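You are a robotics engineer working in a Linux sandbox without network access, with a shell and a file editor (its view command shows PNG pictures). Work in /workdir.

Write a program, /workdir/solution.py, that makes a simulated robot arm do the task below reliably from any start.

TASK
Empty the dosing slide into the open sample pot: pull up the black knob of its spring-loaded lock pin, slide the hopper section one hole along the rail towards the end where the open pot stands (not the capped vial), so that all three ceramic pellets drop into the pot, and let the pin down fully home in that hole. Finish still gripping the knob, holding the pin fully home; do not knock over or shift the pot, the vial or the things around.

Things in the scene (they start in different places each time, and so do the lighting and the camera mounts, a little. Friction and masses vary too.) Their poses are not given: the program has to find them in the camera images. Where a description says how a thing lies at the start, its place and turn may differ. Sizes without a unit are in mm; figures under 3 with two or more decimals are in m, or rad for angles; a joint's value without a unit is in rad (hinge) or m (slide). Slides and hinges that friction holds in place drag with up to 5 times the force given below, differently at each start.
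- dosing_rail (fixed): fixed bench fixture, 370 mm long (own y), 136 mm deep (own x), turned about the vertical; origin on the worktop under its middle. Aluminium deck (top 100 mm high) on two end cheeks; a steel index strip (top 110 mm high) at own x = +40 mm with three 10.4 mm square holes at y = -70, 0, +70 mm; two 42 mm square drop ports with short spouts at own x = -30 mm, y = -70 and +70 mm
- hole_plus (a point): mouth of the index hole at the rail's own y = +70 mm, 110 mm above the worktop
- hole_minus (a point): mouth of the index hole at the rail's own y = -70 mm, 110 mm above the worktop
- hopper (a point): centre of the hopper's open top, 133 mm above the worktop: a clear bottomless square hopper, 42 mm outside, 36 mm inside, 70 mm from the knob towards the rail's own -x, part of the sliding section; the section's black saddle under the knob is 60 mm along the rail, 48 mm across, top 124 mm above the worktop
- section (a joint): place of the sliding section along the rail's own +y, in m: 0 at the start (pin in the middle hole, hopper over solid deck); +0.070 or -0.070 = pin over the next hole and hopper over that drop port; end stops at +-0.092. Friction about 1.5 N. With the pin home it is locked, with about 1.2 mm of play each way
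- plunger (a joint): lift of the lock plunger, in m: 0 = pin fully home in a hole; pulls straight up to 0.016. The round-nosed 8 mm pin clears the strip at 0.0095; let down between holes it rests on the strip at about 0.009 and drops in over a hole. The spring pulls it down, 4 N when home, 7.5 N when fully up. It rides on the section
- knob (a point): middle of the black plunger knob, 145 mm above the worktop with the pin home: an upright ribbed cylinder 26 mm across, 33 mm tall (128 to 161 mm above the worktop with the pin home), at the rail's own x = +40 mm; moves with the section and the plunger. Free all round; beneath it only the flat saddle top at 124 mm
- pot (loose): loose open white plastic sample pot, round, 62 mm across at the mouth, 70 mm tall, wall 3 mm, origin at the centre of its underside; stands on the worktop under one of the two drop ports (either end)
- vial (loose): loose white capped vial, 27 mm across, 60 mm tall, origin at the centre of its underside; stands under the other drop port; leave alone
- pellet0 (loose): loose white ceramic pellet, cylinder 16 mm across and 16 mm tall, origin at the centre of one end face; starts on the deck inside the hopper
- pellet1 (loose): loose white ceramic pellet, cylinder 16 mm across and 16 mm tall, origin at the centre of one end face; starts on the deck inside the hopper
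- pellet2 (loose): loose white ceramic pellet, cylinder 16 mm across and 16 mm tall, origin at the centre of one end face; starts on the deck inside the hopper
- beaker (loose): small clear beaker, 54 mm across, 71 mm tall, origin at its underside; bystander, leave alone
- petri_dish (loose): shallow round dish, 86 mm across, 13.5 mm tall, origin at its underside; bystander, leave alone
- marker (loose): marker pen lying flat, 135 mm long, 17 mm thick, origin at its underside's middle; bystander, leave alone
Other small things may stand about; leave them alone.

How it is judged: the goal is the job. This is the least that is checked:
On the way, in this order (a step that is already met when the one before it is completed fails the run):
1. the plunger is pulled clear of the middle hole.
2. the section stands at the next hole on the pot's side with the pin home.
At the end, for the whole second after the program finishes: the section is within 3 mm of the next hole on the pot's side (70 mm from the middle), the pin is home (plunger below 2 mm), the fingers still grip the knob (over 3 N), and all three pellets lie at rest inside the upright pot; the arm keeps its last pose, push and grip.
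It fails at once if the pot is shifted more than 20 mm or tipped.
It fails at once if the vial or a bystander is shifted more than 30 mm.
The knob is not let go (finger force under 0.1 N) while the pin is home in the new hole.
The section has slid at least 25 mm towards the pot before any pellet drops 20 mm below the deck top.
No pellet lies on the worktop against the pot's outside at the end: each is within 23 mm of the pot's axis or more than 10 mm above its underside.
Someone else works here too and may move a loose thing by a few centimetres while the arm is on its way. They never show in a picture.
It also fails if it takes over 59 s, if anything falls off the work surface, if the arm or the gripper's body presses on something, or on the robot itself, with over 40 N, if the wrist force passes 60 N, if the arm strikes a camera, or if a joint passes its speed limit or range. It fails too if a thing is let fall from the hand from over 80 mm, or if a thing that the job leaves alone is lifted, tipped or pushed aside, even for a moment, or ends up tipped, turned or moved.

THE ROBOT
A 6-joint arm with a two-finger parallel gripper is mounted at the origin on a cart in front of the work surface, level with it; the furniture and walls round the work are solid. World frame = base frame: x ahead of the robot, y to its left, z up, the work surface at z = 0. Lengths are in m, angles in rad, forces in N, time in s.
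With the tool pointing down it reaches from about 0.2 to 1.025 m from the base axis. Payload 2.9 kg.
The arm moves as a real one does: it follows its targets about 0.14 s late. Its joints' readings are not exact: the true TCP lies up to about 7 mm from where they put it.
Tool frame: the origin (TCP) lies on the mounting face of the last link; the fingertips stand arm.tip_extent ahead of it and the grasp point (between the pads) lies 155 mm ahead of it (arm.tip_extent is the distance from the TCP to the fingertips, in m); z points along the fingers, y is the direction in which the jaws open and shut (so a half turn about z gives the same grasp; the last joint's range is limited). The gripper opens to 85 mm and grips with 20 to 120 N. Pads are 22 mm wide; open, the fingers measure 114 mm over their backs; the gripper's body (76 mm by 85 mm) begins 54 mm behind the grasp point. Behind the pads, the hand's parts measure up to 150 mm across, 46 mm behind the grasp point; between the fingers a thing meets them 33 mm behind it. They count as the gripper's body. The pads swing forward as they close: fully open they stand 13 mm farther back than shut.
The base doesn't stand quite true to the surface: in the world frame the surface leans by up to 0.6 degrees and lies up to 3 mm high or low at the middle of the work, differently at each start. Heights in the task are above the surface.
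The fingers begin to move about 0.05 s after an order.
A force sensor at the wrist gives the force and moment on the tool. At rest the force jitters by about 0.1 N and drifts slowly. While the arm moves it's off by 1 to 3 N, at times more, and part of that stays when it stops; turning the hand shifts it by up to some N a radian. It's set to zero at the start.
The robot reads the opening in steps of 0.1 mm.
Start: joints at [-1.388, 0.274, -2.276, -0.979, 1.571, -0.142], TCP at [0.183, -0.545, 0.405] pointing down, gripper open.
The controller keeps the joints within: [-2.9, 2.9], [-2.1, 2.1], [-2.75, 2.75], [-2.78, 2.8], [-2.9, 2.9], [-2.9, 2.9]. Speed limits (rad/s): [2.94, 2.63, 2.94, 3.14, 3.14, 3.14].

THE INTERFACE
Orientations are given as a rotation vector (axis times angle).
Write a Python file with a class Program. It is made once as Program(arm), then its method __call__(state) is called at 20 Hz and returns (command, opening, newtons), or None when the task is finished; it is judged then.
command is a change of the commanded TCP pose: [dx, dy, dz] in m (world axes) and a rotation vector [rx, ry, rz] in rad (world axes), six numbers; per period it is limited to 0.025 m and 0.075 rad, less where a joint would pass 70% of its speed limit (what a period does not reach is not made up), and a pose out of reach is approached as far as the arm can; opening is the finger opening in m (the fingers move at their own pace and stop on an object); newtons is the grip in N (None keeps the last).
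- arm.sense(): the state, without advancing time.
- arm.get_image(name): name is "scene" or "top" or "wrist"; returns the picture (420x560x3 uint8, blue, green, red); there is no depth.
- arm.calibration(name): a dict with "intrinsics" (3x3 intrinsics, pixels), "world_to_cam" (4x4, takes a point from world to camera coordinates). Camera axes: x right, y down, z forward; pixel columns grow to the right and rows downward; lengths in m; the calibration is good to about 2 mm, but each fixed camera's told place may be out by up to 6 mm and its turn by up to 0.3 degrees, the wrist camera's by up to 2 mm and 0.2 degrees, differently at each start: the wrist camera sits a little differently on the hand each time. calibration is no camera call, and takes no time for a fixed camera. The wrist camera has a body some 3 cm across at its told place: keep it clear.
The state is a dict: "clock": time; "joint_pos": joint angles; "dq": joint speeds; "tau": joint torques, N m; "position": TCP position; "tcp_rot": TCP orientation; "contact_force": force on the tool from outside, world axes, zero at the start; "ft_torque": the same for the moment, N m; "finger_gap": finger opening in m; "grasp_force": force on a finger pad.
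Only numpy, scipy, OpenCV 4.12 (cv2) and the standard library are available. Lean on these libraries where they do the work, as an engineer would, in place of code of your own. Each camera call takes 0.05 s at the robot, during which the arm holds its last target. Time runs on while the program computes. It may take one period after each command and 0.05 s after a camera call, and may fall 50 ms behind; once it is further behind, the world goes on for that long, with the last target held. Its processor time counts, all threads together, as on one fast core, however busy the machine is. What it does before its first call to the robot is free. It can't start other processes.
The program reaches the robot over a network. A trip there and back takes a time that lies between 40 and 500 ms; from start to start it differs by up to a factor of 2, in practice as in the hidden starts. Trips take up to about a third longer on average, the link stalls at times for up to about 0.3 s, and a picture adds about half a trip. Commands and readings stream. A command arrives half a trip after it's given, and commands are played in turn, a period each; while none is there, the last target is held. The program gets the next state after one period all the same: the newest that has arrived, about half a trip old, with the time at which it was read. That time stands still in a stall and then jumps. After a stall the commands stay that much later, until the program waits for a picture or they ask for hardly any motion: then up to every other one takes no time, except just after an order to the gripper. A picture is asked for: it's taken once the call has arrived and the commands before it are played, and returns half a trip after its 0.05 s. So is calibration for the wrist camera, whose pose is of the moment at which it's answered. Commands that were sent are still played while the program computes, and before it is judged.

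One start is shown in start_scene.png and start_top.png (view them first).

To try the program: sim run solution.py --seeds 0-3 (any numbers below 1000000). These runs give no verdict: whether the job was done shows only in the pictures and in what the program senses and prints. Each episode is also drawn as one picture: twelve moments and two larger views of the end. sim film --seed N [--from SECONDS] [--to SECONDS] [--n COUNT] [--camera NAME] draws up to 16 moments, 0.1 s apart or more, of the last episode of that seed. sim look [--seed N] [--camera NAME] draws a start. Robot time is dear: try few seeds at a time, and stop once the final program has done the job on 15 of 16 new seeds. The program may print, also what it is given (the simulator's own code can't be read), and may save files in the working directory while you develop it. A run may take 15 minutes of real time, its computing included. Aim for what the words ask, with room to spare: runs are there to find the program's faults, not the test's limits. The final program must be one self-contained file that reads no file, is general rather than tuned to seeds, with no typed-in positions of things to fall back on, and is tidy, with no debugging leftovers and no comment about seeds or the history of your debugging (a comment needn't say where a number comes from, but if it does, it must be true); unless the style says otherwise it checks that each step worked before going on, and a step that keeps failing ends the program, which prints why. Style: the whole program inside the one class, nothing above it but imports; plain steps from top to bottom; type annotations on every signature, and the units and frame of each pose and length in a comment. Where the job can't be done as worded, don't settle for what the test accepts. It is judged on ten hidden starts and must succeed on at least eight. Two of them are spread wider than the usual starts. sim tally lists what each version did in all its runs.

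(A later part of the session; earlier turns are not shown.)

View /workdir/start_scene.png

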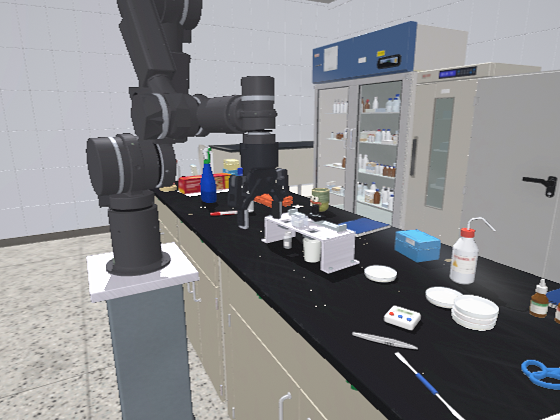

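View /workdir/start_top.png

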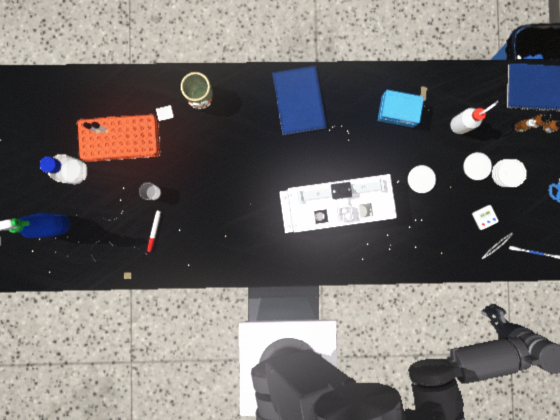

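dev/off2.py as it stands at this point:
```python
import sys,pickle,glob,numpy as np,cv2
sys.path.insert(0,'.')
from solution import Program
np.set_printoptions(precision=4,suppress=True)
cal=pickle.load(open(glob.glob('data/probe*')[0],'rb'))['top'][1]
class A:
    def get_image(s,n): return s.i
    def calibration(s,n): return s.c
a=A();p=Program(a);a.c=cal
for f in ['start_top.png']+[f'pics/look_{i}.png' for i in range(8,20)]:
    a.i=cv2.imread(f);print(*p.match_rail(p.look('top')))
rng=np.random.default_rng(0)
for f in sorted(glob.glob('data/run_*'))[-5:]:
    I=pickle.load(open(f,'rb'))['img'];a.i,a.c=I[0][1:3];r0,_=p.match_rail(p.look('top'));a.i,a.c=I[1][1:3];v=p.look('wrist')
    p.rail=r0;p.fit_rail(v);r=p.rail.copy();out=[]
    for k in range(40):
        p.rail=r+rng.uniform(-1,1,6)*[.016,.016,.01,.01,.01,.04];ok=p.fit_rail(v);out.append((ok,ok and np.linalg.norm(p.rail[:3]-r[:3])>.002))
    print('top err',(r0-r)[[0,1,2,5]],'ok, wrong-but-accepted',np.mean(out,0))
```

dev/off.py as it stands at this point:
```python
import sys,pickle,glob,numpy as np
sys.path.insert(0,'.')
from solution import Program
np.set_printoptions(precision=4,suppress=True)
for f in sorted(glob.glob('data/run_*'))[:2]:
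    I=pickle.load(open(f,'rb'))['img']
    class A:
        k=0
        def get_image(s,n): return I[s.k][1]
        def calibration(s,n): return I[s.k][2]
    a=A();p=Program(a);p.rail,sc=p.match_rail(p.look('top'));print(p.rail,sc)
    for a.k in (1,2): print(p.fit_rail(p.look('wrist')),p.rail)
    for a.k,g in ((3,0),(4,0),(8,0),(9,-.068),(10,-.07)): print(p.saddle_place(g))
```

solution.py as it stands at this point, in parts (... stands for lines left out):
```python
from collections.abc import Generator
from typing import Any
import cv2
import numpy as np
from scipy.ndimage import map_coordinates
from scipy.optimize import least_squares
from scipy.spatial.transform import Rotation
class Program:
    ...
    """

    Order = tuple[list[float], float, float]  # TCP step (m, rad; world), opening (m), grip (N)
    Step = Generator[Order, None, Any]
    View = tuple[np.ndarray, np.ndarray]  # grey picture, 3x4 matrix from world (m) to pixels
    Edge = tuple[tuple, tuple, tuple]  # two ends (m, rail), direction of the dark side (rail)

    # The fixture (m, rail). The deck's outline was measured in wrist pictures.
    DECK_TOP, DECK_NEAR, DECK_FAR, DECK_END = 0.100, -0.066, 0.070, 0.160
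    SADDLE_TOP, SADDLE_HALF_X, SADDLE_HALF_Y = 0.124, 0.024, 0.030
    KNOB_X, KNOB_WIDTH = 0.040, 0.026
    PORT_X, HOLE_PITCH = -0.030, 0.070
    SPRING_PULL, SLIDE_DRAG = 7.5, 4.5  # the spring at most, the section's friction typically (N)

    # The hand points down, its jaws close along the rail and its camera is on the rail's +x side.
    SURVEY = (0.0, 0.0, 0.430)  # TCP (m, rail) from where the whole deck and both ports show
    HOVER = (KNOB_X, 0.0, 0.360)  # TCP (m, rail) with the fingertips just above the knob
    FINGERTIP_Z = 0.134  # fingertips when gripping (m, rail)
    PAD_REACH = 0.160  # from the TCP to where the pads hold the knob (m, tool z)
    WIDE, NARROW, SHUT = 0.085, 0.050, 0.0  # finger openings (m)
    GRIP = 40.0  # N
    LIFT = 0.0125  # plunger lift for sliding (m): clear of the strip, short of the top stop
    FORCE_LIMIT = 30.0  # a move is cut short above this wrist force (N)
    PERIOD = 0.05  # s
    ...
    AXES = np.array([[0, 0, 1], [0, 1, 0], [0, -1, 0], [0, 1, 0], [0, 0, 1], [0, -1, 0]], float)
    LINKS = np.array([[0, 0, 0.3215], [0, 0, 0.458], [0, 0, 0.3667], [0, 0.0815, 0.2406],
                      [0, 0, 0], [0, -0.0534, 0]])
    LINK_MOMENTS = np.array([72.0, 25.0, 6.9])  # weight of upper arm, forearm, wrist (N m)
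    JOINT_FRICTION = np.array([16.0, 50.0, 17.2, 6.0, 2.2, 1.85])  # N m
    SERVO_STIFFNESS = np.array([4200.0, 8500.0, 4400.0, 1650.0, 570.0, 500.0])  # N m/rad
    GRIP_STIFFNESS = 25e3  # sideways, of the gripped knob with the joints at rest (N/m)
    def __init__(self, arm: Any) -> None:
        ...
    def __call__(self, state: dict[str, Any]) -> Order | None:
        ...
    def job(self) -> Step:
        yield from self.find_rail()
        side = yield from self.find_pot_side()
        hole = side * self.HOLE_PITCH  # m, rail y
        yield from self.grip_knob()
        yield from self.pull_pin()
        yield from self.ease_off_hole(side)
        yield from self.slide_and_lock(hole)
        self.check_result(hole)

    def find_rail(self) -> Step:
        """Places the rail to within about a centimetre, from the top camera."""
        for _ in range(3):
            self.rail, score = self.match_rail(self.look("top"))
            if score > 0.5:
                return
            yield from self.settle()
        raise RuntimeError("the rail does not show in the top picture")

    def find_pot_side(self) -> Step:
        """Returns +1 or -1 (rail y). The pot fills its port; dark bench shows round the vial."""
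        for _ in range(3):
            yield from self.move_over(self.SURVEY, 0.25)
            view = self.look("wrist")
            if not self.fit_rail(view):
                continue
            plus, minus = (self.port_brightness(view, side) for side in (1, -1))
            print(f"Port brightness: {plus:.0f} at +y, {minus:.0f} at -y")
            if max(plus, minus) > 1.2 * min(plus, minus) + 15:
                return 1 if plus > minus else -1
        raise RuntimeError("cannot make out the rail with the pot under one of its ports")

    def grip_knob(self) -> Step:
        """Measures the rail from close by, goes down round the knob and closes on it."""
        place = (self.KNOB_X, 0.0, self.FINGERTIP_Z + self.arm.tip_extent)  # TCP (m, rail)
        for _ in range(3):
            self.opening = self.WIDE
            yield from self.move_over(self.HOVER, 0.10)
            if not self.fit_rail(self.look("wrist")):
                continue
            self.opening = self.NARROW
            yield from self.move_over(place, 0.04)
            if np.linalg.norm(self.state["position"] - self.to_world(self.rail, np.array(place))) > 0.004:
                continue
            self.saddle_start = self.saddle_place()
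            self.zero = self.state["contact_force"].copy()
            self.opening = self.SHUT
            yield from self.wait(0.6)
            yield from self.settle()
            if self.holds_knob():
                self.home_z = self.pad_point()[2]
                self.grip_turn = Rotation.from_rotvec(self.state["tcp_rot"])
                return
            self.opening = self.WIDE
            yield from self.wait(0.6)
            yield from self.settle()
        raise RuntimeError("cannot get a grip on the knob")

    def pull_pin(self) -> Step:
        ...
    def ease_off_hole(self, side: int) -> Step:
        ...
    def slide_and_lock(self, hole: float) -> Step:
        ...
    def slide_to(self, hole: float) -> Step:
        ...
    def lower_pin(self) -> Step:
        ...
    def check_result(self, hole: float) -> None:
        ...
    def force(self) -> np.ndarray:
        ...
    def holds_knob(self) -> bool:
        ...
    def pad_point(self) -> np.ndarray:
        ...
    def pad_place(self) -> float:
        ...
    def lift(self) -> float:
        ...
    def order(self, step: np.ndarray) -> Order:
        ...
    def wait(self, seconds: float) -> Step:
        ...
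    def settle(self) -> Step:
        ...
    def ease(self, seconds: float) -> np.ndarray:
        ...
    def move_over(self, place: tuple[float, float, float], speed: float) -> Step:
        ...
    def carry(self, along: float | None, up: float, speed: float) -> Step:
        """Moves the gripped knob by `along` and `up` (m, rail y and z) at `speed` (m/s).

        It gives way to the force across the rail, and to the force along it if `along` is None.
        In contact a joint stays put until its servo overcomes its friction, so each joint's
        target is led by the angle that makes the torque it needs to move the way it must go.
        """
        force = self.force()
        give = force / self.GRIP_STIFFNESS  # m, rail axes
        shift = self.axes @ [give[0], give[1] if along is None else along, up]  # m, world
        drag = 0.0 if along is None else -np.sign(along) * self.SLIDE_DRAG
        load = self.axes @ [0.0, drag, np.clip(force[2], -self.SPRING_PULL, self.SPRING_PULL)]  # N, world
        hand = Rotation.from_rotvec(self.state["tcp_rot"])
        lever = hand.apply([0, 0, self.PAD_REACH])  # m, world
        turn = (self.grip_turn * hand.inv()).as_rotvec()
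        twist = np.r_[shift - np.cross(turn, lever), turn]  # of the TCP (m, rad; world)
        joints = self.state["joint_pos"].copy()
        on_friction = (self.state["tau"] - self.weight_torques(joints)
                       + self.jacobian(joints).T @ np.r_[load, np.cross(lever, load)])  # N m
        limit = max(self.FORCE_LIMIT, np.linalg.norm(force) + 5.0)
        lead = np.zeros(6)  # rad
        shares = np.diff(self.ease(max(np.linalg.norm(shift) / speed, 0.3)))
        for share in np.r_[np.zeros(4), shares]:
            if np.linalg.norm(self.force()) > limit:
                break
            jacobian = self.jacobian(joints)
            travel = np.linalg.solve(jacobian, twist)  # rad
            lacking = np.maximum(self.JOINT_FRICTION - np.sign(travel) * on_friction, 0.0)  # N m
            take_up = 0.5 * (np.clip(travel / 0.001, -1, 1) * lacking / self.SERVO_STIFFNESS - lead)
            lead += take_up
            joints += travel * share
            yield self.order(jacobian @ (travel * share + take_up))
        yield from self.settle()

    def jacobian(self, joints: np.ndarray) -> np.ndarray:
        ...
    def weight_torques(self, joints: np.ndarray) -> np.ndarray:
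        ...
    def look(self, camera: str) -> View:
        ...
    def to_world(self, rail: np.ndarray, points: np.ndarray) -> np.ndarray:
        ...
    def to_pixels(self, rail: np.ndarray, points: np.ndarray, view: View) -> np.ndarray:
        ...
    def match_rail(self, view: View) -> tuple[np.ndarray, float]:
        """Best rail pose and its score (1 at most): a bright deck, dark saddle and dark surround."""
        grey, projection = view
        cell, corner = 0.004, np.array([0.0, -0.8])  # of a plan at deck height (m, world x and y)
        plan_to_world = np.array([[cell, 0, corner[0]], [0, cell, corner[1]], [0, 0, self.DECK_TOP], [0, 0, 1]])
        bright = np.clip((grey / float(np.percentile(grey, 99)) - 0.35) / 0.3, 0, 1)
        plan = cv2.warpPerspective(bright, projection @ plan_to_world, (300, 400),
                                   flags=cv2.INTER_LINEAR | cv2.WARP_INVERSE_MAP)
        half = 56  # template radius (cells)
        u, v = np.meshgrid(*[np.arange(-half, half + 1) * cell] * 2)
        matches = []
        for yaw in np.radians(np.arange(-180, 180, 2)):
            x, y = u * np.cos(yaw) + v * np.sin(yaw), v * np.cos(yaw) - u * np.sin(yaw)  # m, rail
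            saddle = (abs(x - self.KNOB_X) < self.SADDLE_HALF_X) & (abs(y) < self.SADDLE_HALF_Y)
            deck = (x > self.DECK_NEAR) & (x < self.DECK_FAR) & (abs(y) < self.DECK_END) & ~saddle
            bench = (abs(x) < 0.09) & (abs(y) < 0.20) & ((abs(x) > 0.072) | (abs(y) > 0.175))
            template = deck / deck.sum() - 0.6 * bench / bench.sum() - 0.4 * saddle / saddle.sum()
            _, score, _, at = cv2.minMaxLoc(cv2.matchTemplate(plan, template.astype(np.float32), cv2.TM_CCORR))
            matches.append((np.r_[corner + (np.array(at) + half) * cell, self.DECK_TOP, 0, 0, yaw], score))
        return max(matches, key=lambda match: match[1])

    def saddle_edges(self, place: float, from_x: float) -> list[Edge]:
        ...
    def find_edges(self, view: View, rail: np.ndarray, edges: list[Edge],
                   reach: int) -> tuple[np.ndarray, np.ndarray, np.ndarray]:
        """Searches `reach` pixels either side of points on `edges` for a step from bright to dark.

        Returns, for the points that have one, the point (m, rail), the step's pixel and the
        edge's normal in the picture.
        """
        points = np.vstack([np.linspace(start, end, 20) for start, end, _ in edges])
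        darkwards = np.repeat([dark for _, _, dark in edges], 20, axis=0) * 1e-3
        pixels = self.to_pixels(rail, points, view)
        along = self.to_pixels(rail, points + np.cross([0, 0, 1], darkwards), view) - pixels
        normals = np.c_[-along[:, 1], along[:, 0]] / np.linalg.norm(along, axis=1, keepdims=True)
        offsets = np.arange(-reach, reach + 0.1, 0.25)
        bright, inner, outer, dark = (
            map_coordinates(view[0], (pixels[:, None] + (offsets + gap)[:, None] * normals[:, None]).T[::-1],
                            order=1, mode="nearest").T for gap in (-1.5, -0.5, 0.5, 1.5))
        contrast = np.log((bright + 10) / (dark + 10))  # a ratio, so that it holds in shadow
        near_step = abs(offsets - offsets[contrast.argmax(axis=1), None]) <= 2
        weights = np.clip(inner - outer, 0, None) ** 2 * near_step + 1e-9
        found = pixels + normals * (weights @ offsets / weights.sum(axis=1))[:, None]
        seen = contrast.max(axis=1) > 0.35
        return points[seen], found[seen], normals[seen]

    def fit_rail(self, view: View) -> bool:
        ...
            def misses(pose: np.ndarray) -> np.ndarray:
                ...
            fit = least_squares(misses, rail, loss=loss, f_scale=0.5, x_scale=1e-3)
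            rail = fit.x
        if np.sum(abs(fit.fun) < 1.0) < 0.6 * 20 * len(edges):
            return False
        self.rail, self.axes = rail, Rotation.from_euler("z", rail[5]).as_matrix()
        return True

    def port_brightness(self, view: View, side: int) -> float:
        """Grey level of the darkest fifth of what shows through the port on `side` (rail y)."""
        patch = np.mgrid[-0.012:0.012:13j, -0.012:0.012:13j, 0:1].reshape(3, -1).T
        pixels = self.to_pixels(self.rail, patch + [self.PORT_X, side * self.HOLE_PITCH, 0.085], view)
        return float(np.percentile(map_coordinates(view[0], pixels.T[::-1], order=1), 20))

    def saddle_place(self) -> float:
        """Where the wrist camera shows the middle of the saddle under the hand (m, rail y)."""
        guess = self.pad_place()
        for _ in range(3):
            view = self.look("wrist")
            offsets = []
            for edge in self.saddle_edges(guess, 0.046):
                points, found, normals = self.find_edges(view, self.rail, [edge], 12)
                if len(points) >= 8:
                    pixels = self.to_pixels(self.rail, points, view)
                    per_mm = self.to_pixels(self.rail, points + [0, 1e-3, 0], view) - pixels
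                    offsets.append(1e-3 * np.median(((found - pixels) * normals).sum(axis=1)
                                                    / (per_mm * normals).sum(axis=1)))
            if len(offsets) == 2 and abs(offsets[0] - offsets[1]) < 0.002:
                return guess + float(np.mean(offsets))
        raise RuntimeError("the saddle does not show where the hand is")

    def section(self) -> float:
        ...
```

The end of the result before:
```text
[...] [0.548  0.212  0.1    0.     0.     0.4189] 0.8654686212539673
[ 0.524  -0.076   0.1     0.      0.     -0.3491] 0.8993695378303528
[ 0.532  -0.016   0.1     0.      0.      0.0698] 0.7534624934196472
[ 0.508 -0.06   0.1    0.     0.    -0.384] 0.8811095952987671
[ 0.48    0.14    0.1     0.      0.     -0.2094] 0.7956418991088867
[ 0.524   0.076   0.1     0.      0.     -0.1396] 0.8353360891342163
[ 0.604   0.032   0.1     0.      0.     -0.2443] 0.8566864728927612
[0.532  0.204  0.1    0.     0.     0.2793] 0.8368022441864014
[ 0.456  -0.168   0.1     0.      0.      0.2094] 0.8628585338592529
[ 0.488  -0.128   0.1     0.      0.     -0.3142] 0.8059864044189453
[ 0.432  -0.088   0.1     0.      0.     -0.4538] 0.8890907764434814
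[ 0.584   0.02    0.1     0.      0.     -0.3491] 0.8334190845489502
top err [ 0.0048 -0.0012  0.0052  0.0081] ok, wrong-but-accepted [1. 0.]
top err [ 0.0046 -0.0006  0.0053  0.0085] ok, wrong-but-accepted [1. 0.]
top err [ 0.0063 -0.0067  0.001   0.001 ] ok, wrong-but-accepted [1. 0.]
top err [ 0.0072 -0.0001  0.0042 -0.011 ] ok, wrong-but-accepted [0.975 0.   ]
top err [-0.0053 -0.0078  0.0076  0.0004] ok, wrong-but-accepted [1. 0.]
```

```bash
cd /workdir; sim run solution.py --seeds 100-107 | tee b1.txt
cat > dev/ends.py <<'E'
import sys,re,cv2,numpy as np
F=re.findall(r'picture: (\S+)',open(sys.argv[1]).read())
I=[cv2.imread(f)[675:,:600] for f in F]
for i,f in zip(I,F): cv2.putText(i,f.split('_')[-1],(200,30),0,.8,(0,255,255),2)
cv2.imwrite('m.png',np.vstack([np.hstack(I[k:k+4]) for k in range(0,len(I),4)]))
E
python3 dev/ends.py b1.txt
```

View /workdir/m.png

```text
seed 100: ran (31.59 s, 0.23 s of it while the program computed)
  peaks (forces smoothed over 0.04 s; joint_speed as a share of its limit): {'wrist_N': 18.59, 'joint_speed': 0.25}
  printed:
    Port brightness: 59 at +y, 87 at -y
    Done: section at -70.1 mm, knob +0.3 mm from home, pressed down with 18.0 N, gripped with 45 N
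seed 101: ran (31.47 s, 0.22 s of it while the program computed)
  peaks (forces smoothed over 0.04 s; joint_speed as a share of its limit): {'wrist_N': 23.24, 'joint_speed': 0.25}
  printed:
    Port brightness: 83 at +y, 15 at -y
    Done: section at +70.3 mm, knob -0.2 mm from home, pressed down with 8.6 N, gripped with 43 N
seed 102: ran (29.81 s, 0.21 s of it while the program computed)
  peaks (forces smoothed over 0.04 s; joint_speed as a share of its limit): {'wrist_N': 14.56, 'joint_speed': 0.25}
  printed:
    Port brightness: 11 at +y, 130 at -y
    Done: section at -70.2 mm, knob -0.2 mm from home, pressed down with 3.2 N, gripped with 43 N
seed 103: ran (36.31 s, 0.23 s of it while the program computed)
  peaks (forces smoothed over 0.04 s; joint_speed as a share of its limit): {'wrist_N': 21.1, 'joint_speed': 0.21}
  printed:
    Port brightness: 55 at +y, 90 at -y
    Done: section at -70.6 mm, knob -0.2 mm from home, pressed down with 12.8 N, gripped with 43 N
seed 104: ran (30.27 s, 0.22 s of it while the program computed)
  peaks (forces smoothed over 0.04 s; joint_speed as a share of its limit): {'wrist_N': 15.51, 'joint_speed': 0.26}
  printed:
    Port brightness: 53 at +y, 144 at -y
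    Done: section at -68.5 mm, knob -0.0 mm from home, pressed down with 11.3 N, gripped with 44 N
seed 105: ran (33.57 s, 0.23 s of it while the program computed)
  peaks (forces smoothed over 0.04 s; joint_speed as a share of its limit): {'wrist_N': 19.45, 'joint_speed': 0.25}
  printed:
    Port brightness: 80 at +y, 10 at -y
    Done: section at +69.8 mm, knob -0.1 mm from home, pressed down with 4.5 N, gripped with 42 N
seed 106: ran (11.59 s, 0.22 s of it while the program computed)
  peaks (forces smoothed over 0.04 s; joint_speed as a share of its limit): {'wrist_N': 0.65, 'joint_speed': 0.23}
  printed:
    Port brightness: 122 at +y, 120 at -y
    Port brightness: 123 at +y, 119 at -y
    Port brightness: 125 at +y, 120 at -y
    Stopped at 9.3 s: cannot make out the rail with the pot under one of its ports
seed 107: ran (32.91 s, 0.23 s of it while the program computed)
  peaks (forces smoothed over 0.04 s; joint_speed as a share of its limit): {'wrist_N': 23.49, 'joint_speed': 0.26}
  printed:
    Port brightness: 94 at +y, 13 at -y
    Done: section at +70.1 mm, knob -0.2 mm from home, pressed down with 20.1 N, gripped with 45 N
seed 100 drawn, picture: /workdir/pics/film_20_100.png
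seed 101 drawn, picture: /workdir/pics/film_20_101.png
seed 102 drawn, picture: /workdir/pics/film_20_102.png
seed 103 drawn, picture: /workdir/pics/film_20_103.png
seed 104 drawn, picture: /workdir/pics/film_20_104.png
seed 105 drawn, picture: /workdir/pics/film_20_105.png
seed 106 drawn, picture: /workdir/pics/film_20_106.png
seed 107 drawn, picture: /workdir/pics/film_20_107.png
8 run
```

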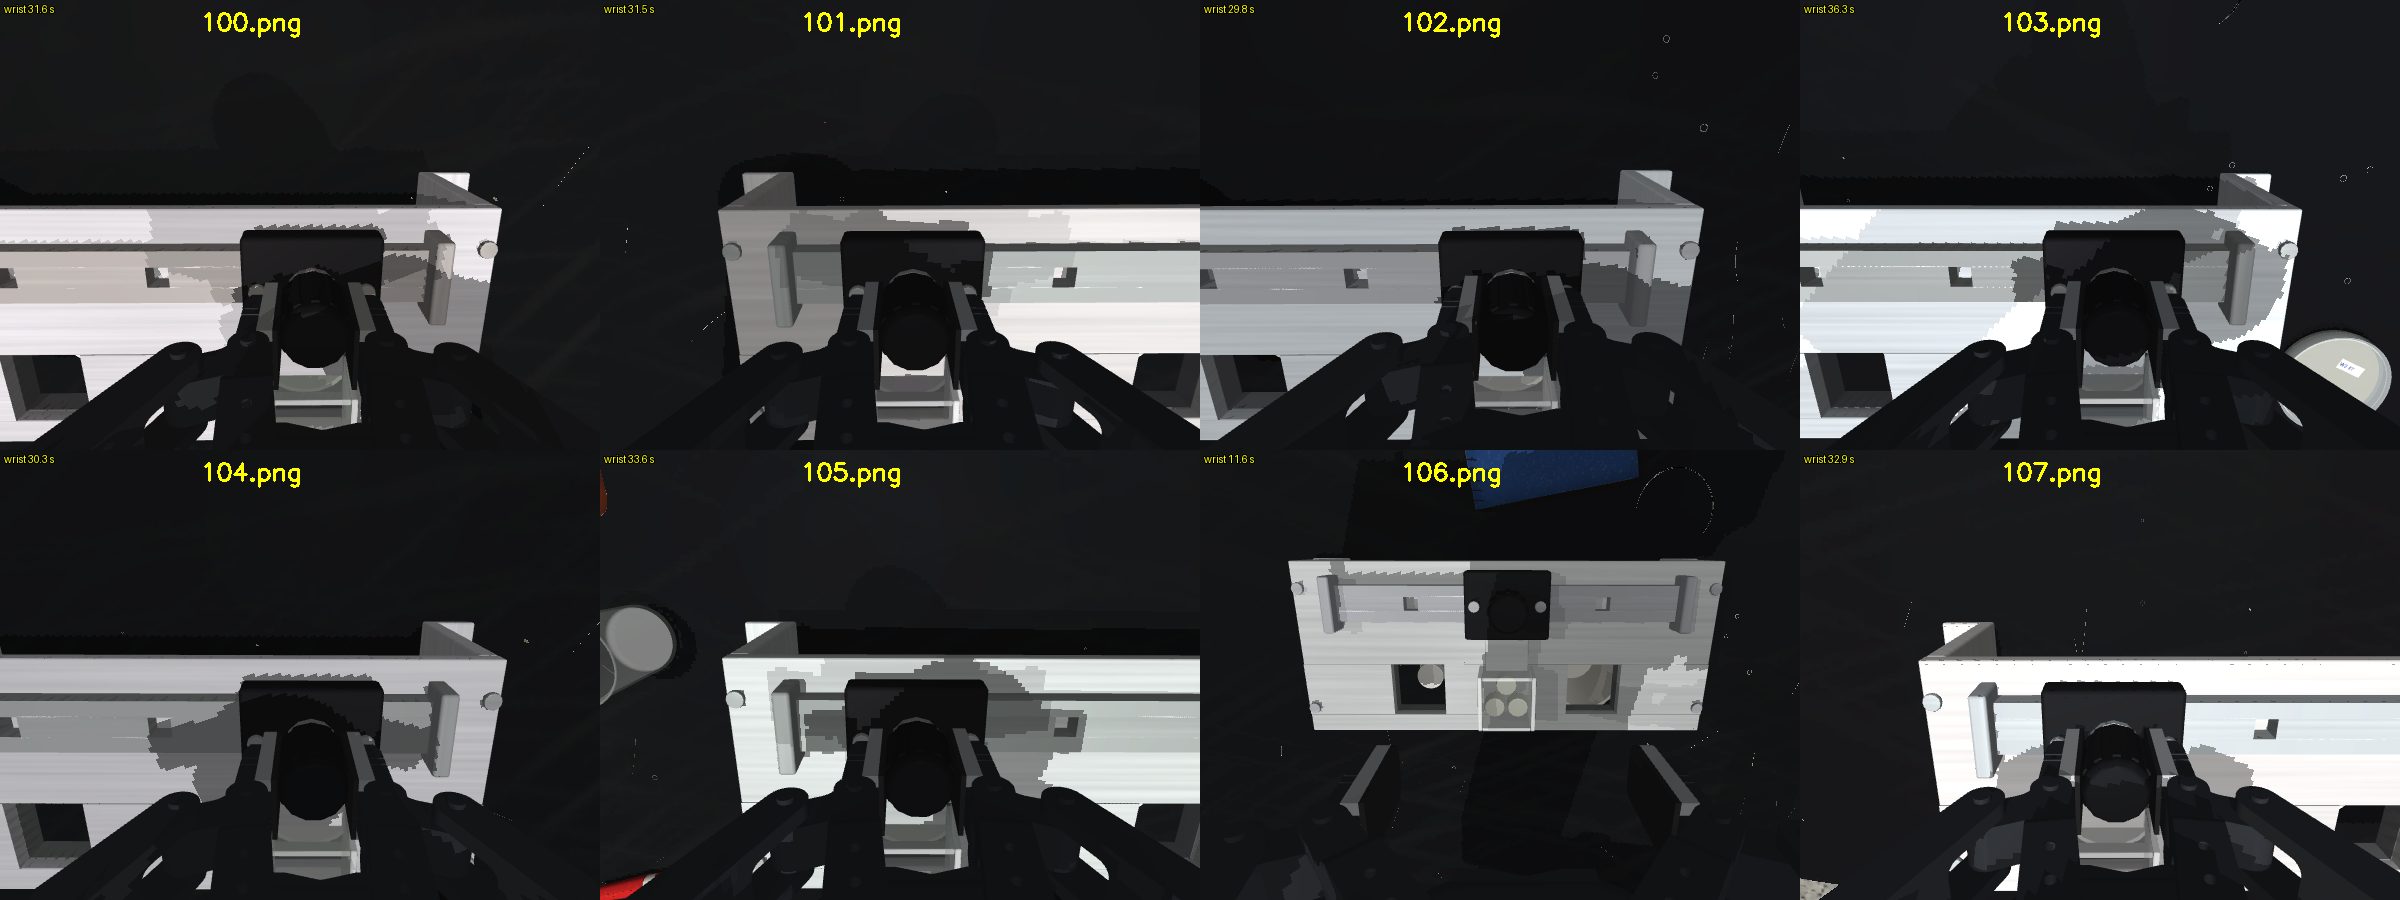

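```bash
cd /workdir; (cat solution.py dev/wrap.txt; cat <<'E'
    def job(s):
        yield from s.find_rail(); yield from s.move_over(s.SURVEY,.25); v=s.look('wrist'); print(s.fit_rail(v),s.port_brightness(v,1),s.port_brightness(v,-1))
E
) > dev/t.py; sim run dev/t.py --seeds 100,103,106 | tee b.txt; python3 -c "
import re,pickle,cv2,numpy as np
F=re.findall(r'/workdir/data/\S+',open('b.txt').read())
L=[pickle.load(open(f,'rb'))['img'] for f in F]
cv2.imwrite('m.png',np.vstack([np.hstack([l[k][1] for l in L]) for k in (1,0)]))"
```

View /workdir/m.png

```text
seed 100: ran (6.47 s, 0.23 s of it while the program computed)
  peaks (forces smoothed over 0.04 s; joint_speed as a share of its limit): {'wrist_N': 1.68, 'joint_speed': 0.25}
  printed:
     fit True [ 0.5489  0.0392  0.0945  0.0017  0.0145 -0.408 ]
    True 59.0 87.4681625366211
    /workdir/data/run_9222387233.pkl
seed 103: ran (6.45 s, 0.23 s of it while the program computed)
  peaks (forces smoothed over 0.04 s; joint_speed as a share of its limit): {'wrist_N': 0.51, 'joint_speed': 0.21}
  printed:
     fit True [ 0.5339 -0.1244  0.0923  0.0077  0.0012  0.3292]
    True 55.30730438232422 89.85580444335938
    /workdir/data/run_9222387058.pkl
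seed 106: ran (6.74 s, 0.23 s of it while the program computed)
  peaks (forces smoothed over 0.04 s; joint_speed as a share of its limit): {'wrist_N': 0.63, 'joint_speed': 0.23}
  printed:
     fit True [ 0.649  -0.0139  0.0954  0.0155  0.0036 -0.0279]
    True 122.31073760986328 120.09068298339844
    /workdir/data/run_9222387983.pkl
seed 100 drawn, picture: /workdir/pics/film_23_100.png
seed 103 drawn, picture: /workdir/pics/film_23_103.png
seed 106 drawn, picture: /workdir/pics/film_23_106.png
3 run
```

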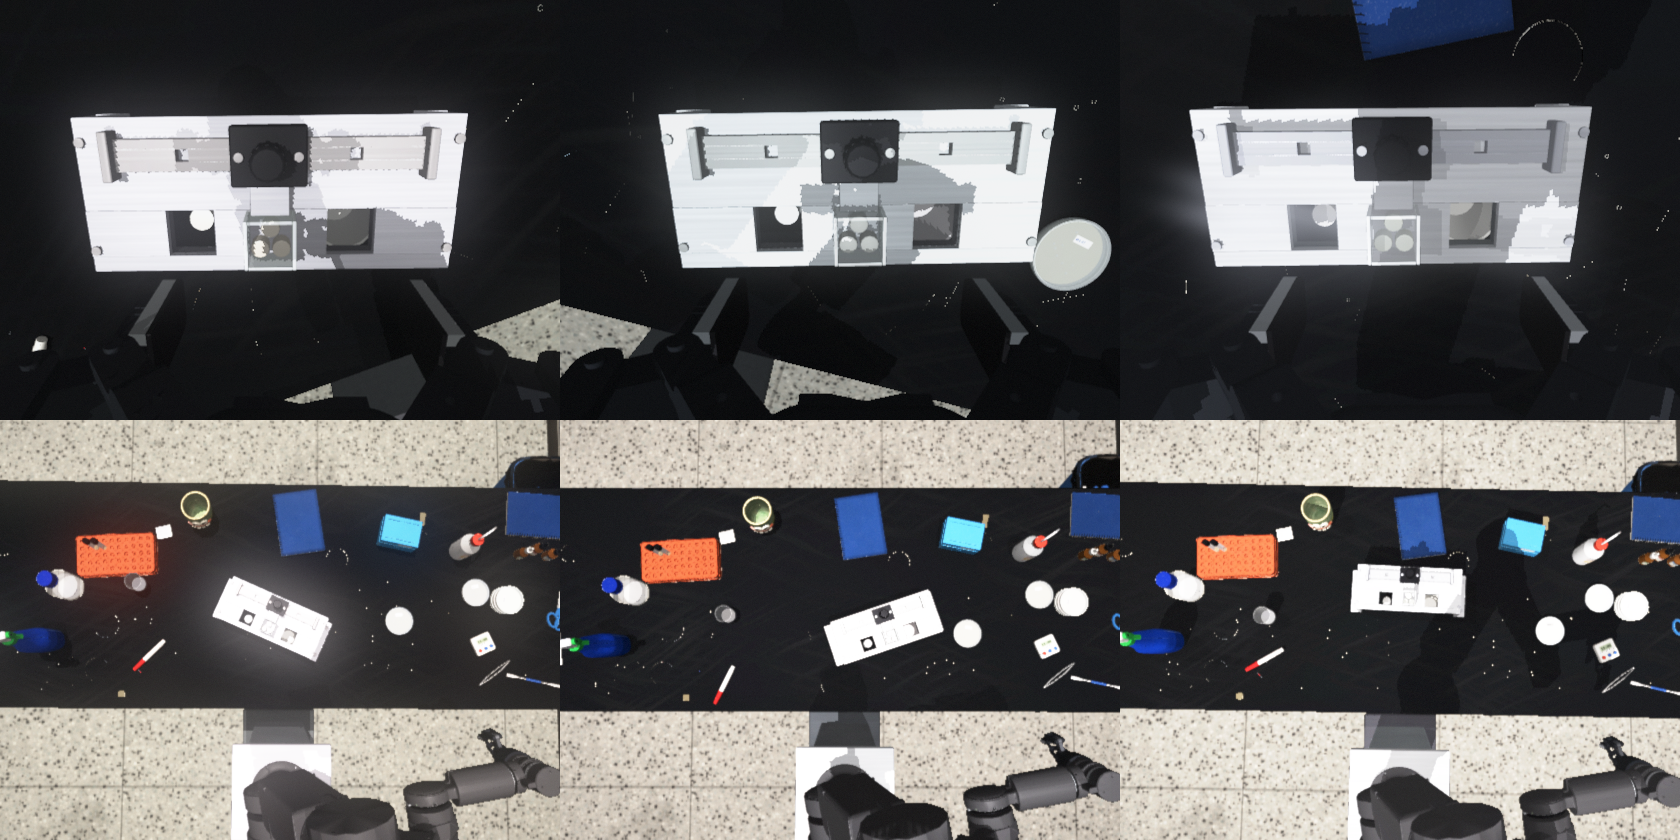

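```bash
cd /workdir; python3 - <<'E'
s=open('solution.py').read()
def rep(a,b):
    global s
    assert s.count(a)==1,a
    s=s.replace(a,b)
rep('''        yield from self.find_rail()
        side = yield from self.find_pot_side()
''','''        top_vote = yield from self.find_rail()
        side = yield from self.find_pot_side(top_vote)
''')
a=s.index("    def find_rail");b=s.index("    def grip_knob")
s=s[:a]+'''    def find_rail(self) -> Step:
        """Places the rail to about a centimetre with the top camera; returns its vote on the pot."""
        for _ in range(3):
            view = self.look("top")
            self.rail, score = self.match_rail(view)
            if score > 0.5:
                return self.brightness_vote(view)
            yield from self.settle()
        raise RuntimeError("the rail does not show in the top picture")

    def find_pot_side(self, top_vote: float) -> Step:
        """Looks into both ports with the wrist camera; returns the pot's side, +1 or -1 (rail y).

        Glare or the arm's shadow can spoil any one cue, so three vote, each from -1 to +1.
        """
        for aside in (0.0, 0.030, -0.030):  # m, rail y; another viewpoint moves glare and shadow
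            yield from self.move_over((self.SURVEY[0], aside, self.SURVEY[2]), 0.25)
            view = self.look("wrist")
            if not self.fit_rail(view):
                continue
            cap_vote = np.clip((self.cap_contrast(view, -1) - self.cap_contrast(view, 1)) / 40.0, -1, 1)
            votes = np.array([top_vote, self.brightness_vote(view), cap_vote])
            print(f"Votes for the pot at +y (top view, wrist view, vial's cap): {votes.round(2)}")
            side = 1 if votes.sum() > 0 else -1
            bench = np.percentile(view[0], 25)  # grey level
            if abs(votes.sum()) > 0.9 and self.port_brightness(view, side) > bench + 12:
                return side
        raise RuntimeError("cannot make out the rail with the pot under one of its ports")

'''+s[b:]
a=s.index("    def port_brightness");b=s.index("    def saddle_place")
s=s[:a]+'''    def grey_at(self, view: View, points: np.ndarray) -> np.ndarray:
        """Grey levels at `points` (m, rail; any shape, x y z last)."""
        pixels = self.to_pixels(self.rail, points.reshape(-1, 3), view)
        return map_coordinates(view[0], pixels.T[::-1], order=1, mode="nearest").reshape(points.shape[:-1])

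    def port_brightness(self, view: View, side: int) -> float:
        """Grey level of the darker part of what shows through the port on `side` (rail y)."""
        patch = np.mgrid[-0.014:0.014:15j, -0.014:0.014:15j, 0:1].reshape(3, -1).T  # m
        centre = [self.PORT_X, side * self.HOLE_PITCH, 0.085]  # m, rail: between pot's mouth and deck
        return float(np.percentile(self.grey_at(view, patch + centre), 15))

    def brightness_vote(self, view: View) -> float:
        """From -1 to +1 for the pot at +y: it fills its port, while dark bench shows round the vial."""
        plus, minus = (self.port_brightness(view, side) + 5.0 for side in (1, -1))
        return float(np.clip(np.log2(plus / minus), -1, 1))

    def cap_contrast(self, view: View, side: int) -> float:
        """Grey step round the best disc like the vial's cap under the port on `side` (rail y)."""
        centres = np.mgrid[-0.006:0.006:13j, -0.006:0.006:13j, 0:1].reshape(3, -1).T  # m, rail
        centres += [self.PORT_X, side * self.HOLE_PITCH, self.VIAL_TOP]
        angles = np.radians(np.linspace(90, 270, 19))  # the half that the port's edge does not hide
        arc = np.c_[np.cos(angles), np.sin(angles), np.zeros(len(angles))]
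        inside, outside = (self.grey_at(view, centres[:, None] + arc * (self.CAP_RADIUS + margin))
                           for margin in (-0.0025, 0.0025))
        return float(np.percentile(inside - outside, 25, axis=1).max())

'''+s[b:]
rep("    SPRING_PULL,","    VIAL_TOP, CAP_RADIUS = 0.060, 0.0115\n    SPRING_PULL,")
rep("The deck's outline was measured","The deck's outline and the vial's cap were measured")
open('solution.py','w').write(s)
E
rm -f looks.txt; for s in $(seq 200 239); do sim look --seed $s --camera top >> looks.txt; done
cat > dev/off3.py <<'E'
import sys,pickle,glob,numpy as np,cv2,re
sys.path.insert(0,'.')
from solution import Program
np.set_printoptions(precision=2,suppress=True)
cal=pickle.load(open(glob.glob('data/probe*')[0],'rb'))['top'][1]
class A:
    def get_image(s,n): return s.i
    def calibration(s,n): return s.c
a=A();p=Program(a);a.c=cal;T=[]
for f in re.findall(r'/\S+',open('looks.txt').read()):
    a.i=cv2.imread(f);v=p.look('top');p.rail,sc=p.match_rail(v);vote=p.brightness_vote(v)
    print(p.rail[[0,1,5]],'%.2f %.2f'%(sc,vote),round(p.port_brightness(v,1)),round(p.port_brightness(v,-1)))
    c=p.to_pixels(p.rail,np.array([[0,0,.1]]),v)[0];t=cv2.resize(cv2.getRectSubPix(a.i,(140,100),tuple(c)),None,fx=1.7,fy=1.7);cv2.putText(t,'%.2f'%vote,(5,15),0,.5,(0,255,255));T.append(t)
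cv2.imwrite('m.png',np.vstack([np.hstack(T[k:k+8]) for k in range(0,40,8)]))
for f in sorted(glob.glob('data/run_*'))+glob.glob('data/p2*'):
    I=pickle.load(open(f,'rb'));I=I['img'] if 'run' in f else [I[0],I[2]];a.i,a.c=I[0][1:3];v=p.look('top');p.rail,_=p.match_rail(v);tv=p.brightness_vote(v);a.i,a.c=I[1][1:3];v=p.look('wrist');p.fit_rail(v)
    o=[]
    for p.CAP_RADIUS in (.0095,.0105,.0115,.0125,.0135,.0145): o.append((round(p.cap_contrast(v,1)),round(p.cap_contrast(v,-1))))
    print('%.2f %.2f'%(tv,p.brightness_vote(v)),round(p.port_brightness(v,1)),round(p.port_brightness(v,-1)),np.percentile(v[0],25),o)
E
python3 dev/off3.py
```

View /workdir/m.png

```text
[ 0.55  0.1  -0.31] 0.86 1.00 232 48
[ 0.51 -0.01  0.03] 0.85 1.00 250 49
[0.6  0.02 0.14] 0.89 1.00 167 28
[ 0.57 -0.06 -0.24] 0.88 1.00 215 38
[ 0.62  0.1  -0.24] 0.87 1.00 167 30
[ 0.59 -0.04 -0.28] 0.89 1.00 230 34
[ 0.51 -0.08 -0.17] 0.78 -0.99 102 208
[0.57 0.03 0.07] 0.88 1.00 141 18
[0.6  0.07 0.  ] 0.90 -1.00 24 246
[ 0.52  0.   -0.45] 0.87 -1.00 69 177
[ 0.58 -0.02  0.1 ] 0.83 1.00 252 45
[0.56 0.09 0.1 ] 0.89 -1.00 30 229
[ 0.48 -0.1   0.24] 0.78 0.88 189 101
[ 0.54  0.09 -0.1 ] 0.73 1.00 223 106
[ 0.56 -0.14  0.35] 0.69 0.74 245 145
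[ 0.61 -0.17  0.28] 0.83 -1.00 29 121
[0.66 0.   0.03] 0.88 1.00 100 18
[0.48 0.14 0.14] 0.83 0.96 185 93
[0.48 0.05 0.1 ] 0.90 -1.00 21 184
[ 0.58 -0.06  0.42] 0.65 -0.26 151 182
[ 0.54 -0.07  0.38] 0.83 0.70 175 106
[ 0.56 -0.15  0.17] 0.77 -0.40 145 193
[0.59 0.07 0.31] 0.66 0.54 199 136
[ 0.42 -0.14 -0.17] 0.88 -1.00 57 166
[ 0.4  -0.19 -0.38] 0.83 0.63 193 123
[ 0.59 -0.02 -0.24] 0.87 -1.00 38 177
[0.55 0.   0.28] 0.87 1.00 206 72
[ 0.51 -0.09 -0.1 ] 0.87 1.00 189 78
[ 0.61 -0.02 -0.24] 0.85 -1.00 53 157
[ 0.54  0.08 -0.17] 0.88 1.00 156 69
[ 0.58 -0.01  0.42] 0.87 1.00 224 39
[ 0.47  0.06 -0.07] 0.83 -1.00 98 202
[ 0.53  0.   -0.24] 0.84 -1.00 31 239
[ 0.46 -0.04 -0.07] 0.91 1.00 191 45
[ 0.57 -0.11 -0.17] 0.88 -1.00 34 178
[ 0.57 -0.02 -0.42] 0.88 1.00 172 72
[ 0.52 -0.11  0.21] 0.82 1.00 251 50
[0.57 0.01 0.24] 0.89 -1.00 26 163
[ 0.53 -0.    0.07] 0.89 -1.00 58 228
[ 0.48 -0.11 -0.14] 0.79 1.00 247 96
-1.00 -1.00 16 87 14.0 [(105, 0), (106, 0), (106, -1), (104, 0), (103, 0), (63, 0)]
-1.00 -1.00 18 129 22.0 [(132, 3), (131, 4), (131, 3), (131, 1), (113, 1), (55, 0)]
-1.00 -1.00 16 89 14.0 [(105, 0), (108, 0), (106, 0), (105, 0), (104, 0), (60, 0)]
-1.00 -1.00 17 128 22.0 [(131, 9), (131, 10), (131, 10), (123, 10), (103, 9), (42, 6)]
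-1.00 -1.00 17 128 22.0 [(131, 8), (131, 9), (131, 9), (131, 7), (122, 2), (55, 1)]
-1.00 -1.00 11 101 17.0 [(219, 51), (221, 52), (220, 43), (220, 18), (200, 3), (155, 2)]
1.00 0.93 124 62 19.0 [(64, 176), (50, 176), (12, 175), (4, 174), (2, 169), (2, 97)]
-1.00 -1.00 13 113 20.0 [(157, 35), (158, 22), (148, 7), (117, 1), (61, 2), (21, 1)]
-1.00 -0.66 55 89 16.0 [(181, 67), (181, 59), (182, 47), (180, 10), (178, 2), (123, 4)]
-0.99 -0.54 58 87 18.0 [(180, 17), (182, 7), (182, 2), (164, 1), (122, 1), (53, 1)]
-1.00 -0.04 117 120 20.0 [(65, 27), (56, 21), (51, 10), (50, 3), (31, 0), (14, 0)]
1.00 1.00 111 21 21.0 [(4, 223), (0, 224), (0, 225), (0, 223), (0, 222), (0, 159)]
-1.00 -1.00 15 127 23.0 [(135, 1), (135, 1), (135, 1), (135, 0), (115, 0), (59, 0)]
-1.00 -1.00 16 88 14.0 [(105, 0), (106, 0), (106, 0), (105, 0), (104, 0), (52, 0)]
```

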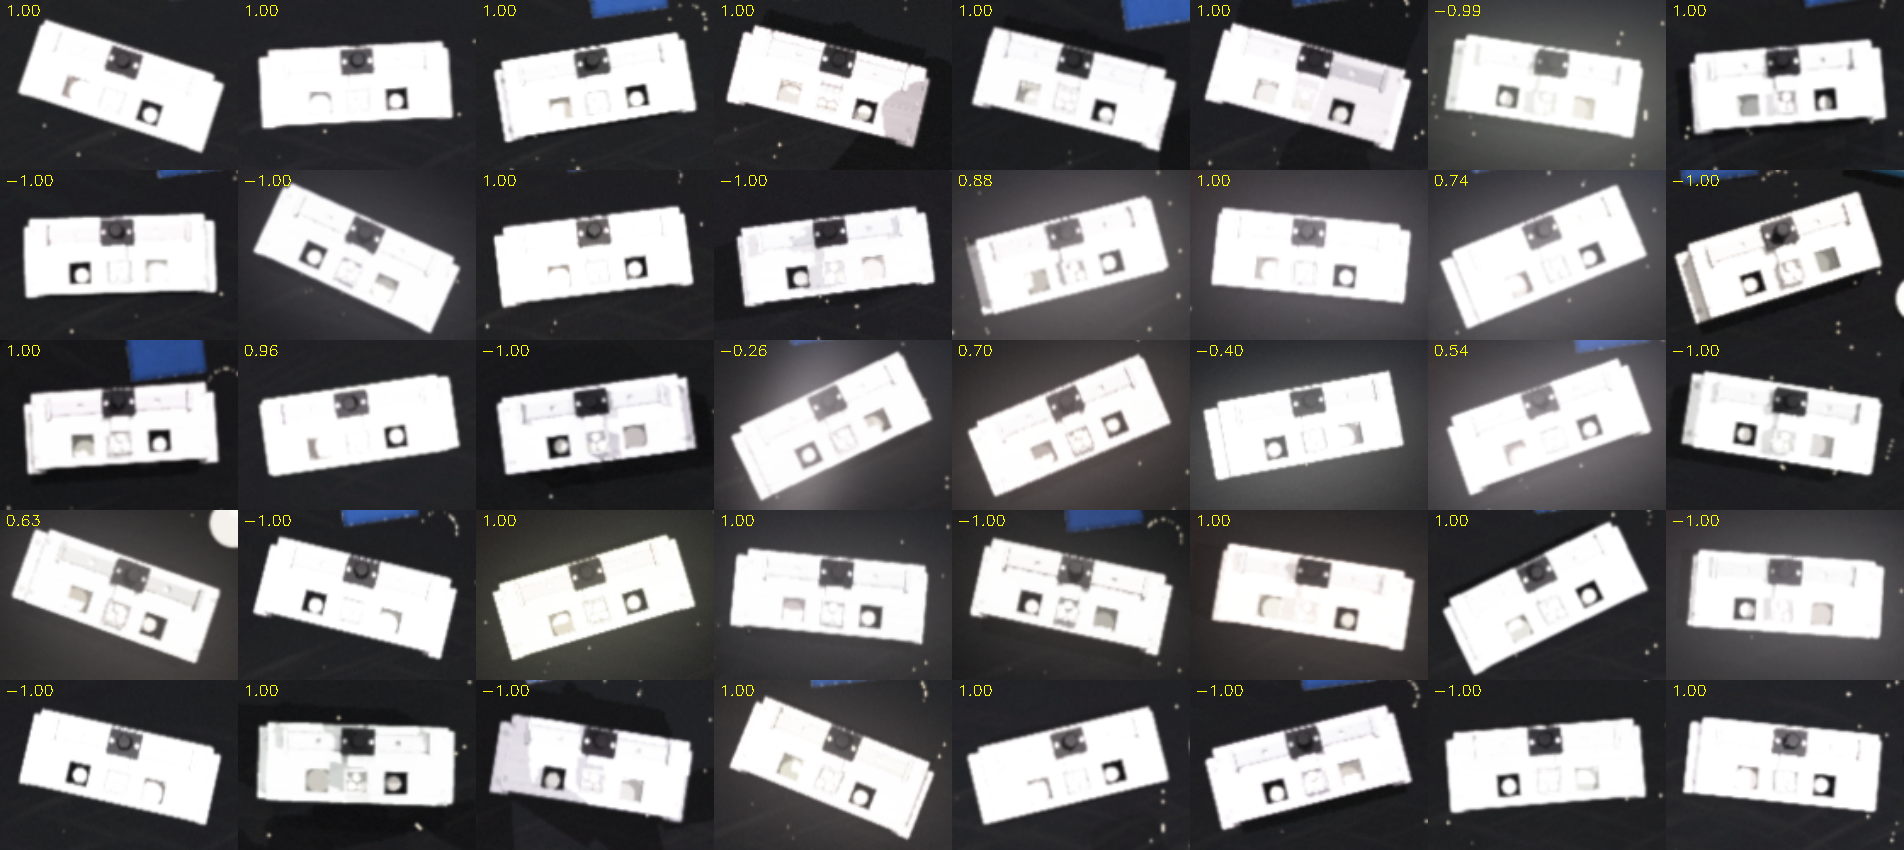

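```bash
cd /workdir; sed -i 's/VIAL_TOP, CAP_RADIUS = 0.060, 0.0115/VIAL_TOP, CAP_RADIUS = 0.060, 0.013/; s/99)) - 0.35) \/ 0.3, 0, 1)/99)) - 0.45) \/ 0.45, 0, 1)/; s/contrast.max(axis=1) > 0.35/contrast.max(axis=1) > 0.15/; s/if score > 0.5:/if score > 0.45:/' solution.py
python3 dev/off3.py | head -40 | sed 's/.*\]//' | sort | head -5
cat > dev/off4.py <<'E'
import sys,pickle,glob,numpy as np,cv2,re
sys.path.insert(0,'.')
from solution import Program
np.set_printoptions(precision=2,suppress=True)
class A:
    def get_image(s,n): return s.i
    def calibration(s,n): return s.c
a=A();p=Program(a);rng=np.random.default_rng(1)
Y,X=np.mgrid[:420,:560]
def glare(i):
    f=(i/255.)**2.2;b=cv2.GaussianBlur(f,(0,0),35)
    c=rng.uniform([100,120],[460,300]);m=np.exp(-((X-c[0])**2+(Y-c[1])**2)/2/rng.uniform(30,80)**2)[...,None]
    return np.clip(255*(f+b*(rng.uniform(.05,.2)+rng.uniform(.1,.4)*m))**(1/2.2)+rng.normal(0,2,i.shape),0,255).astype(np.uint8)
for f in sorted(glob.glob('data/run_*'))[2:8]:
    L=pickle.load(open(f,'rb'));I=L['img'];a.i,a.c=I[0][1:3];r0,_=p.match_rail(p.look('top'))
    def go(g):
        p.rail=r0;ok=[];S=[]
        for k in (1,2): a.i,a.c=g(I[k][1]),I[k][2];ok.append(p.fit_rail(p.look('wrist')))
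        for k in range(3,len(I)-1):
            a.i,a.c=g(I[k][1]),I[k][2];p.state=min((s for s,o in L['st']),key=lambda s:abs(s['clock']-I[k][3]))
            try:S.append(p.saddle_place())
            except RuntimeError:S.append(np.nan)
        return ok,p.rail,np.array(S)
    _,r,S=go(lambda i:i);G=[go(glare) for _ in range(12)]
    D=np.array([g[2]-S for g in G])
    print(np.mean([g[0] for g in G],0),np.max([abs(g[1]-r) for g in G],0)*1e3,'saddle nan',np.isnan(D).mean(),np.nanmax(abs(D))*1e3)
E
python3 dev/off4.py
```

```text
 0.80 0.04 148 143
 0.82 0.74 245 145
 0.83 0.54 199 136
 0.84 -0.57 129 195
 0.84 -1.00 29 121
[1. 1.] [0.33 0.06 0.21 0.85 4.62 0.72] saddle nan 0.0 0.07721632621704005
[1. 1.] [0.15 0.12 0.09 0.21 2.56 1.86] saddle nan 0.0 0.0845608034063805
[1. 1.] [0.17 0.08 0.12 0.39 3.2  1.38] saddle nan 0.0 0.06600510805325434
[1. 1.] [0.31 0.06 0.15 0.32 4.22 1.19] saddle nan 0.0 0.030433396203469187
[1. 1.] [0.13 0.05 0.11 0.13 1.68 0.39] saddle nan 0.0 0.02679512349656587
[1. 1.] [0.39 0.17 0.2  0.16 6.13 0.72] saddle nan 0.0 0.04962845098259515
```

```bash
cd /workdir; python3 dev/off3.py | head -40 | awk '{print NR+199, $0}' | sed -n '13,25p'; cat solution.py dev/wrap.txt | sed '/s.opening=s.WIDE; yield from s.wait(.6)/,+1d' > dev/t.py; sim run dev/t.py --seeds 106,216,219,224
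```

```text
212 [ 0.48 -0.1   0.24] 0.88 0.88 189 101
213 [ 0.54  0.1  -0.1 ] 0.85 0.96 198 99
214 [ 0.56 -0.14  0.35] 0.82 0.74 245 145
215 [ 0.61 -0.17  0.28] 0.84 -1.00 29 121
216 [0.66 0.   0.03] 0.87 1.00 100 18
217 [0.48 0.14 0.14] 0.87 0.96 185 93
218 [0.48 0.05 0.1 ] 0.88 -1.00 21 184
219 [ 0.58 -0.06  0.42] 0.80 0.04 148 143
220 [ 0.54 -0.08  0.38] 0.87 1.00 175 83
221 [ 0.56 -0.15  0.14] 0.84 -0.57 129 195
222 [0.59 0.07 0.31] 0.83 0.54 199 136
223 [ 0.42 -0.14 -0.17] 0.88 -1.00 57 166
224 [ 0.39 -0.19 -0.35] 0.86 1.00 195 76
seed 106: ran (33.64 s, 0.24 s of it while the program computed)
  peaks (forces smoothed over 0.04 s; joint_speed as a share of its limit): {'wrist_N': 16.97, 'joint_speed': 0.23}
  printed:
     fit True [ 0.649  -0.0139  0.0954  0.0156  0.0036 -0.0279]
    Votes for the pot at +y (top view, wrist view, vial's cap): [-1.   -0.04 -1.  ]
     fit True [ 0.6494 -0.0147  0.0957  0.0152  0.0096 -0.0253]
      saddle -0.45
     carry 14.3 None 6.0 -> y -0.53 lift 9.09 [-12.4   0.1  -6.7]
     carry 15.6 None 2.41 -> y -0.51 lift 11.84 [-4.9 -1.3 -7.4]
     carry 17.1 -5.0 1.0 -> y -7.53 lift 14.30 [-10.    2.7  -8.1]
      saddle -7.22
      saddle -7.21
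     carry 23.0 -59.23 -1.8 -> y -67.28 lift 12.71 [-8.4  2.8 -7.6]
      saddle -66.93
     carry 25.1 -3.51 0.0 -> y -71.51 lift 12.79 [-6.7  2.9 -7.5]
      saddle -71.14
     carry 27.5 None -4.5 -> y -71.50 lift 8.37 [-6.5  2.2 -6.4]
     carry 29.0 None -4.5 -> y -70.88 lift 0.78 [15.4 -2.1 -4.5]
     carry 30.2 None -0.54 -> y -70.75 lift -0.36 [-13.8  -2.3   5. ]
      saddle -70.75
    Done: section at -70.3 mm, knob -0.4 mm from home, pressed down with 5.0 N, gripped with 43 N
     after 1 s -0.00032522727102687887 [-14.8103  -2.4302   5.2161]
    /workdir/data/run_9222775852.pkl
seed 216: ran (30.5 s, 0.24 s of it while the program computed)
  peaks (forces smoothed over 0.04 s; joint_speed as a share of its limit): {'wrist_N': 17.31, 'joint_speed': 0.23}
  printed:
     fit True [0.6614 0.0282 0.0949 0.0025 0.0116 0.0921]
    Votes for the pot at +y (top view, wrist view, vial's cap): [1. 1. 1.]
     fit True [0.6618 0.0273 0.0951 0.0028 0.0171 0.0911]
      saddle -0.43
     carry 12.8 None 6.0 -> y -0.03 lift 9.61 [-15.1   3.8  -6.7]
     carry 14.0 None 1.89 -> y -0.02 lift 11.75 [-7.   2.7 -7.3]
     carry 15.3 5.0 1.0 -> y 4.87 lift 12.88 [-6.8 -4.  -7.7]
      saddle 3.72
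      saddle 3.72
     carry 20.8 61.86 -0.38 -> y 71.09 lift 9.61 [-4.3 -4.3 -7. ]
      saddle 69.86
     carry 22.7 None -4.5 -> y 71.28 lift 3.86 [ 9.2 -3.9 -5.7]
     carry 23.9 None -2.7 -> y 69.06 lift 0.57 [-9.5  8.2 -4.1]
     carry 25.1 None -0.4 -> y 69.46 lift 0.77 [-6.1 -2.2 -5. ]
     carry 26.2 None -0.54 -> y 69.44 lift 0.77 [-6.2 -2.2 -4.8]
     carry 27.4 None -0.54 -> y 69.77 lift -0.15 [ 6.5 -4.   7. ]
      saddle 68.37
    Done: section at +68.8 mm, knob -0.1 mm from home, pressed down with 7.0 N, gripped with 43 N
     after 1 s -0.00012175019171470347 [ 6.4549 -4.131   7.1429]
    /workdir/data/run_9222771516.pkl
seed 219: ran (33.72 s, 0.22 s of it while the program computed)
  peaks (forces smoothed over 0.04 s; joint_speed as a share of its limit): {'wrist_N': 15.77, 'joint_speed': 0.22}
  printed:
     fit True [ 0.6016 -0.0688  0.0932  0.0136  0.0071  0.4434]
    Votes for the pot at +y (top view, wrist view, vial's cap): [-0.15 -1.   -1.  ]
     fit True [ 0.6019 -0.0696  0.0934  0.0137  0.0129  0.4423]
      saddle -0.32
     carry 14.1 None 6.0 -> y -1.42 lift 9.06 [-10.9   1.9  -6.5]
     carry 15.4 None 2.44 -> y -1.38 lift 11.79 [-8.  -0.9 -7.2]
     carry 16.9 -5.0 1.0 -> y -6.29 lift 12.76 [-4.3  3.8 -7.6]
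      saddle -6.06
      saddle -6.07
     carry 22.7 -60.25 -0.26 -> y -70.24 lift 10.27 [ 7.2  4.  -7. ]
      saddle -70.04
     carry 25.1 None -4.5 -> y -69.62 lift 5.15 [ 6.9 -3.3 -5.8]
     carry 26.6 None -3.61 -> y -69.89 lift 1.32 [-5.8  2.2 -4.9]
     carry 27.9 None -0.92 -> y -68.89 lift 0.17 [-8.7 -3.4 -4.8]
     carry 29.1 None -0.3 -> y -69.29 lift -0.12 [11.7  1.5 -4.5]
     carry 30.4 None -0.3 -> y -68.91 lift -0.55 [-14.4   0.    6.7]
      saddle -69.08
    Done: section at -68.8 mm, knob -0.5 mm from home, pressed down with 6.7 N, gripped with 43 N
     after 1 s -0.0005564725586951758 [-14.3273  -0.05     6.8265]
    /workdir/data/run_9222774465.pkl
seed 224: ran (28.55 s, 0.24 s of it while the program computed)
  peaks (forces smoothed over 0.04 s; joint_speed as a share of its limit): {'wrist_N': 20.71, 'joint_speed': 0.25}
  printed:
     fit True [ 0.4268 -0.1747  0.0961  0.005   0.0142 -0.3444]
    Votes for the pot at +y (top view, wrist view, vial's cap): [1. 1. 1.]
     fit True [ 0.4268 -0.1754  0.0965  0.0049  0.0183 -0.3457]
      saddle -0.60
     carry 11.8 None 6.0 -> y -0.22 lift 5.55 [ 9.4  4.3 -5.3]
     carry 13.4 None 5.95 -> y 1.40 lift 13.30 [-17.2  -2.1  -7.1]
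     carry 14.7 5.0 1.0 -> y 6.40 lift 14.53 [-5.3 -2.1 -7.3]
      saddle 4.95
      saddle 4.95
     carry 19.9 60.45 -2.03 -> y 69.92 lift 10.58 [ 9.2 -2.2 -6.9]
      saddle 68.49
     carry 21.9 None -4.5 -> y 69.37 lift 5.78 [-1.   5.5 -4.3]
     carry 23.2 None -4.05 -> y 69.47 lift 1.43 [-0.9  6.8 -3.9]
     carry 24.3 None -1.0 -> y 71.05 lift 0.24 [ 5.5 -2.4 -4.3]
     carry 25.5 None -0.3 -> y 69.47 lift -0.13 [-10.    6.4  11.8]
      saddle 68.23
    Done: section at +68.8 mm, knob -0.1 mm from home, pressed down with 11.8 N, gripped with 43 N
     after 1 s -0.0001065116240575037 [-10.0408   6.3703  11.8387]
    /workdir/data/run_9222769528.pkl
seed 106 drawn, picture: /workdir/pics/film_27_106.png
seed 216 drawn, picture: /workdir/pics/film_27_216.png
seed 219 drawn, picture: /workdir/pics/film_27_219.png
seed 224 drawn, picture: /workdir/pics/film_27_224.png
4 run
```

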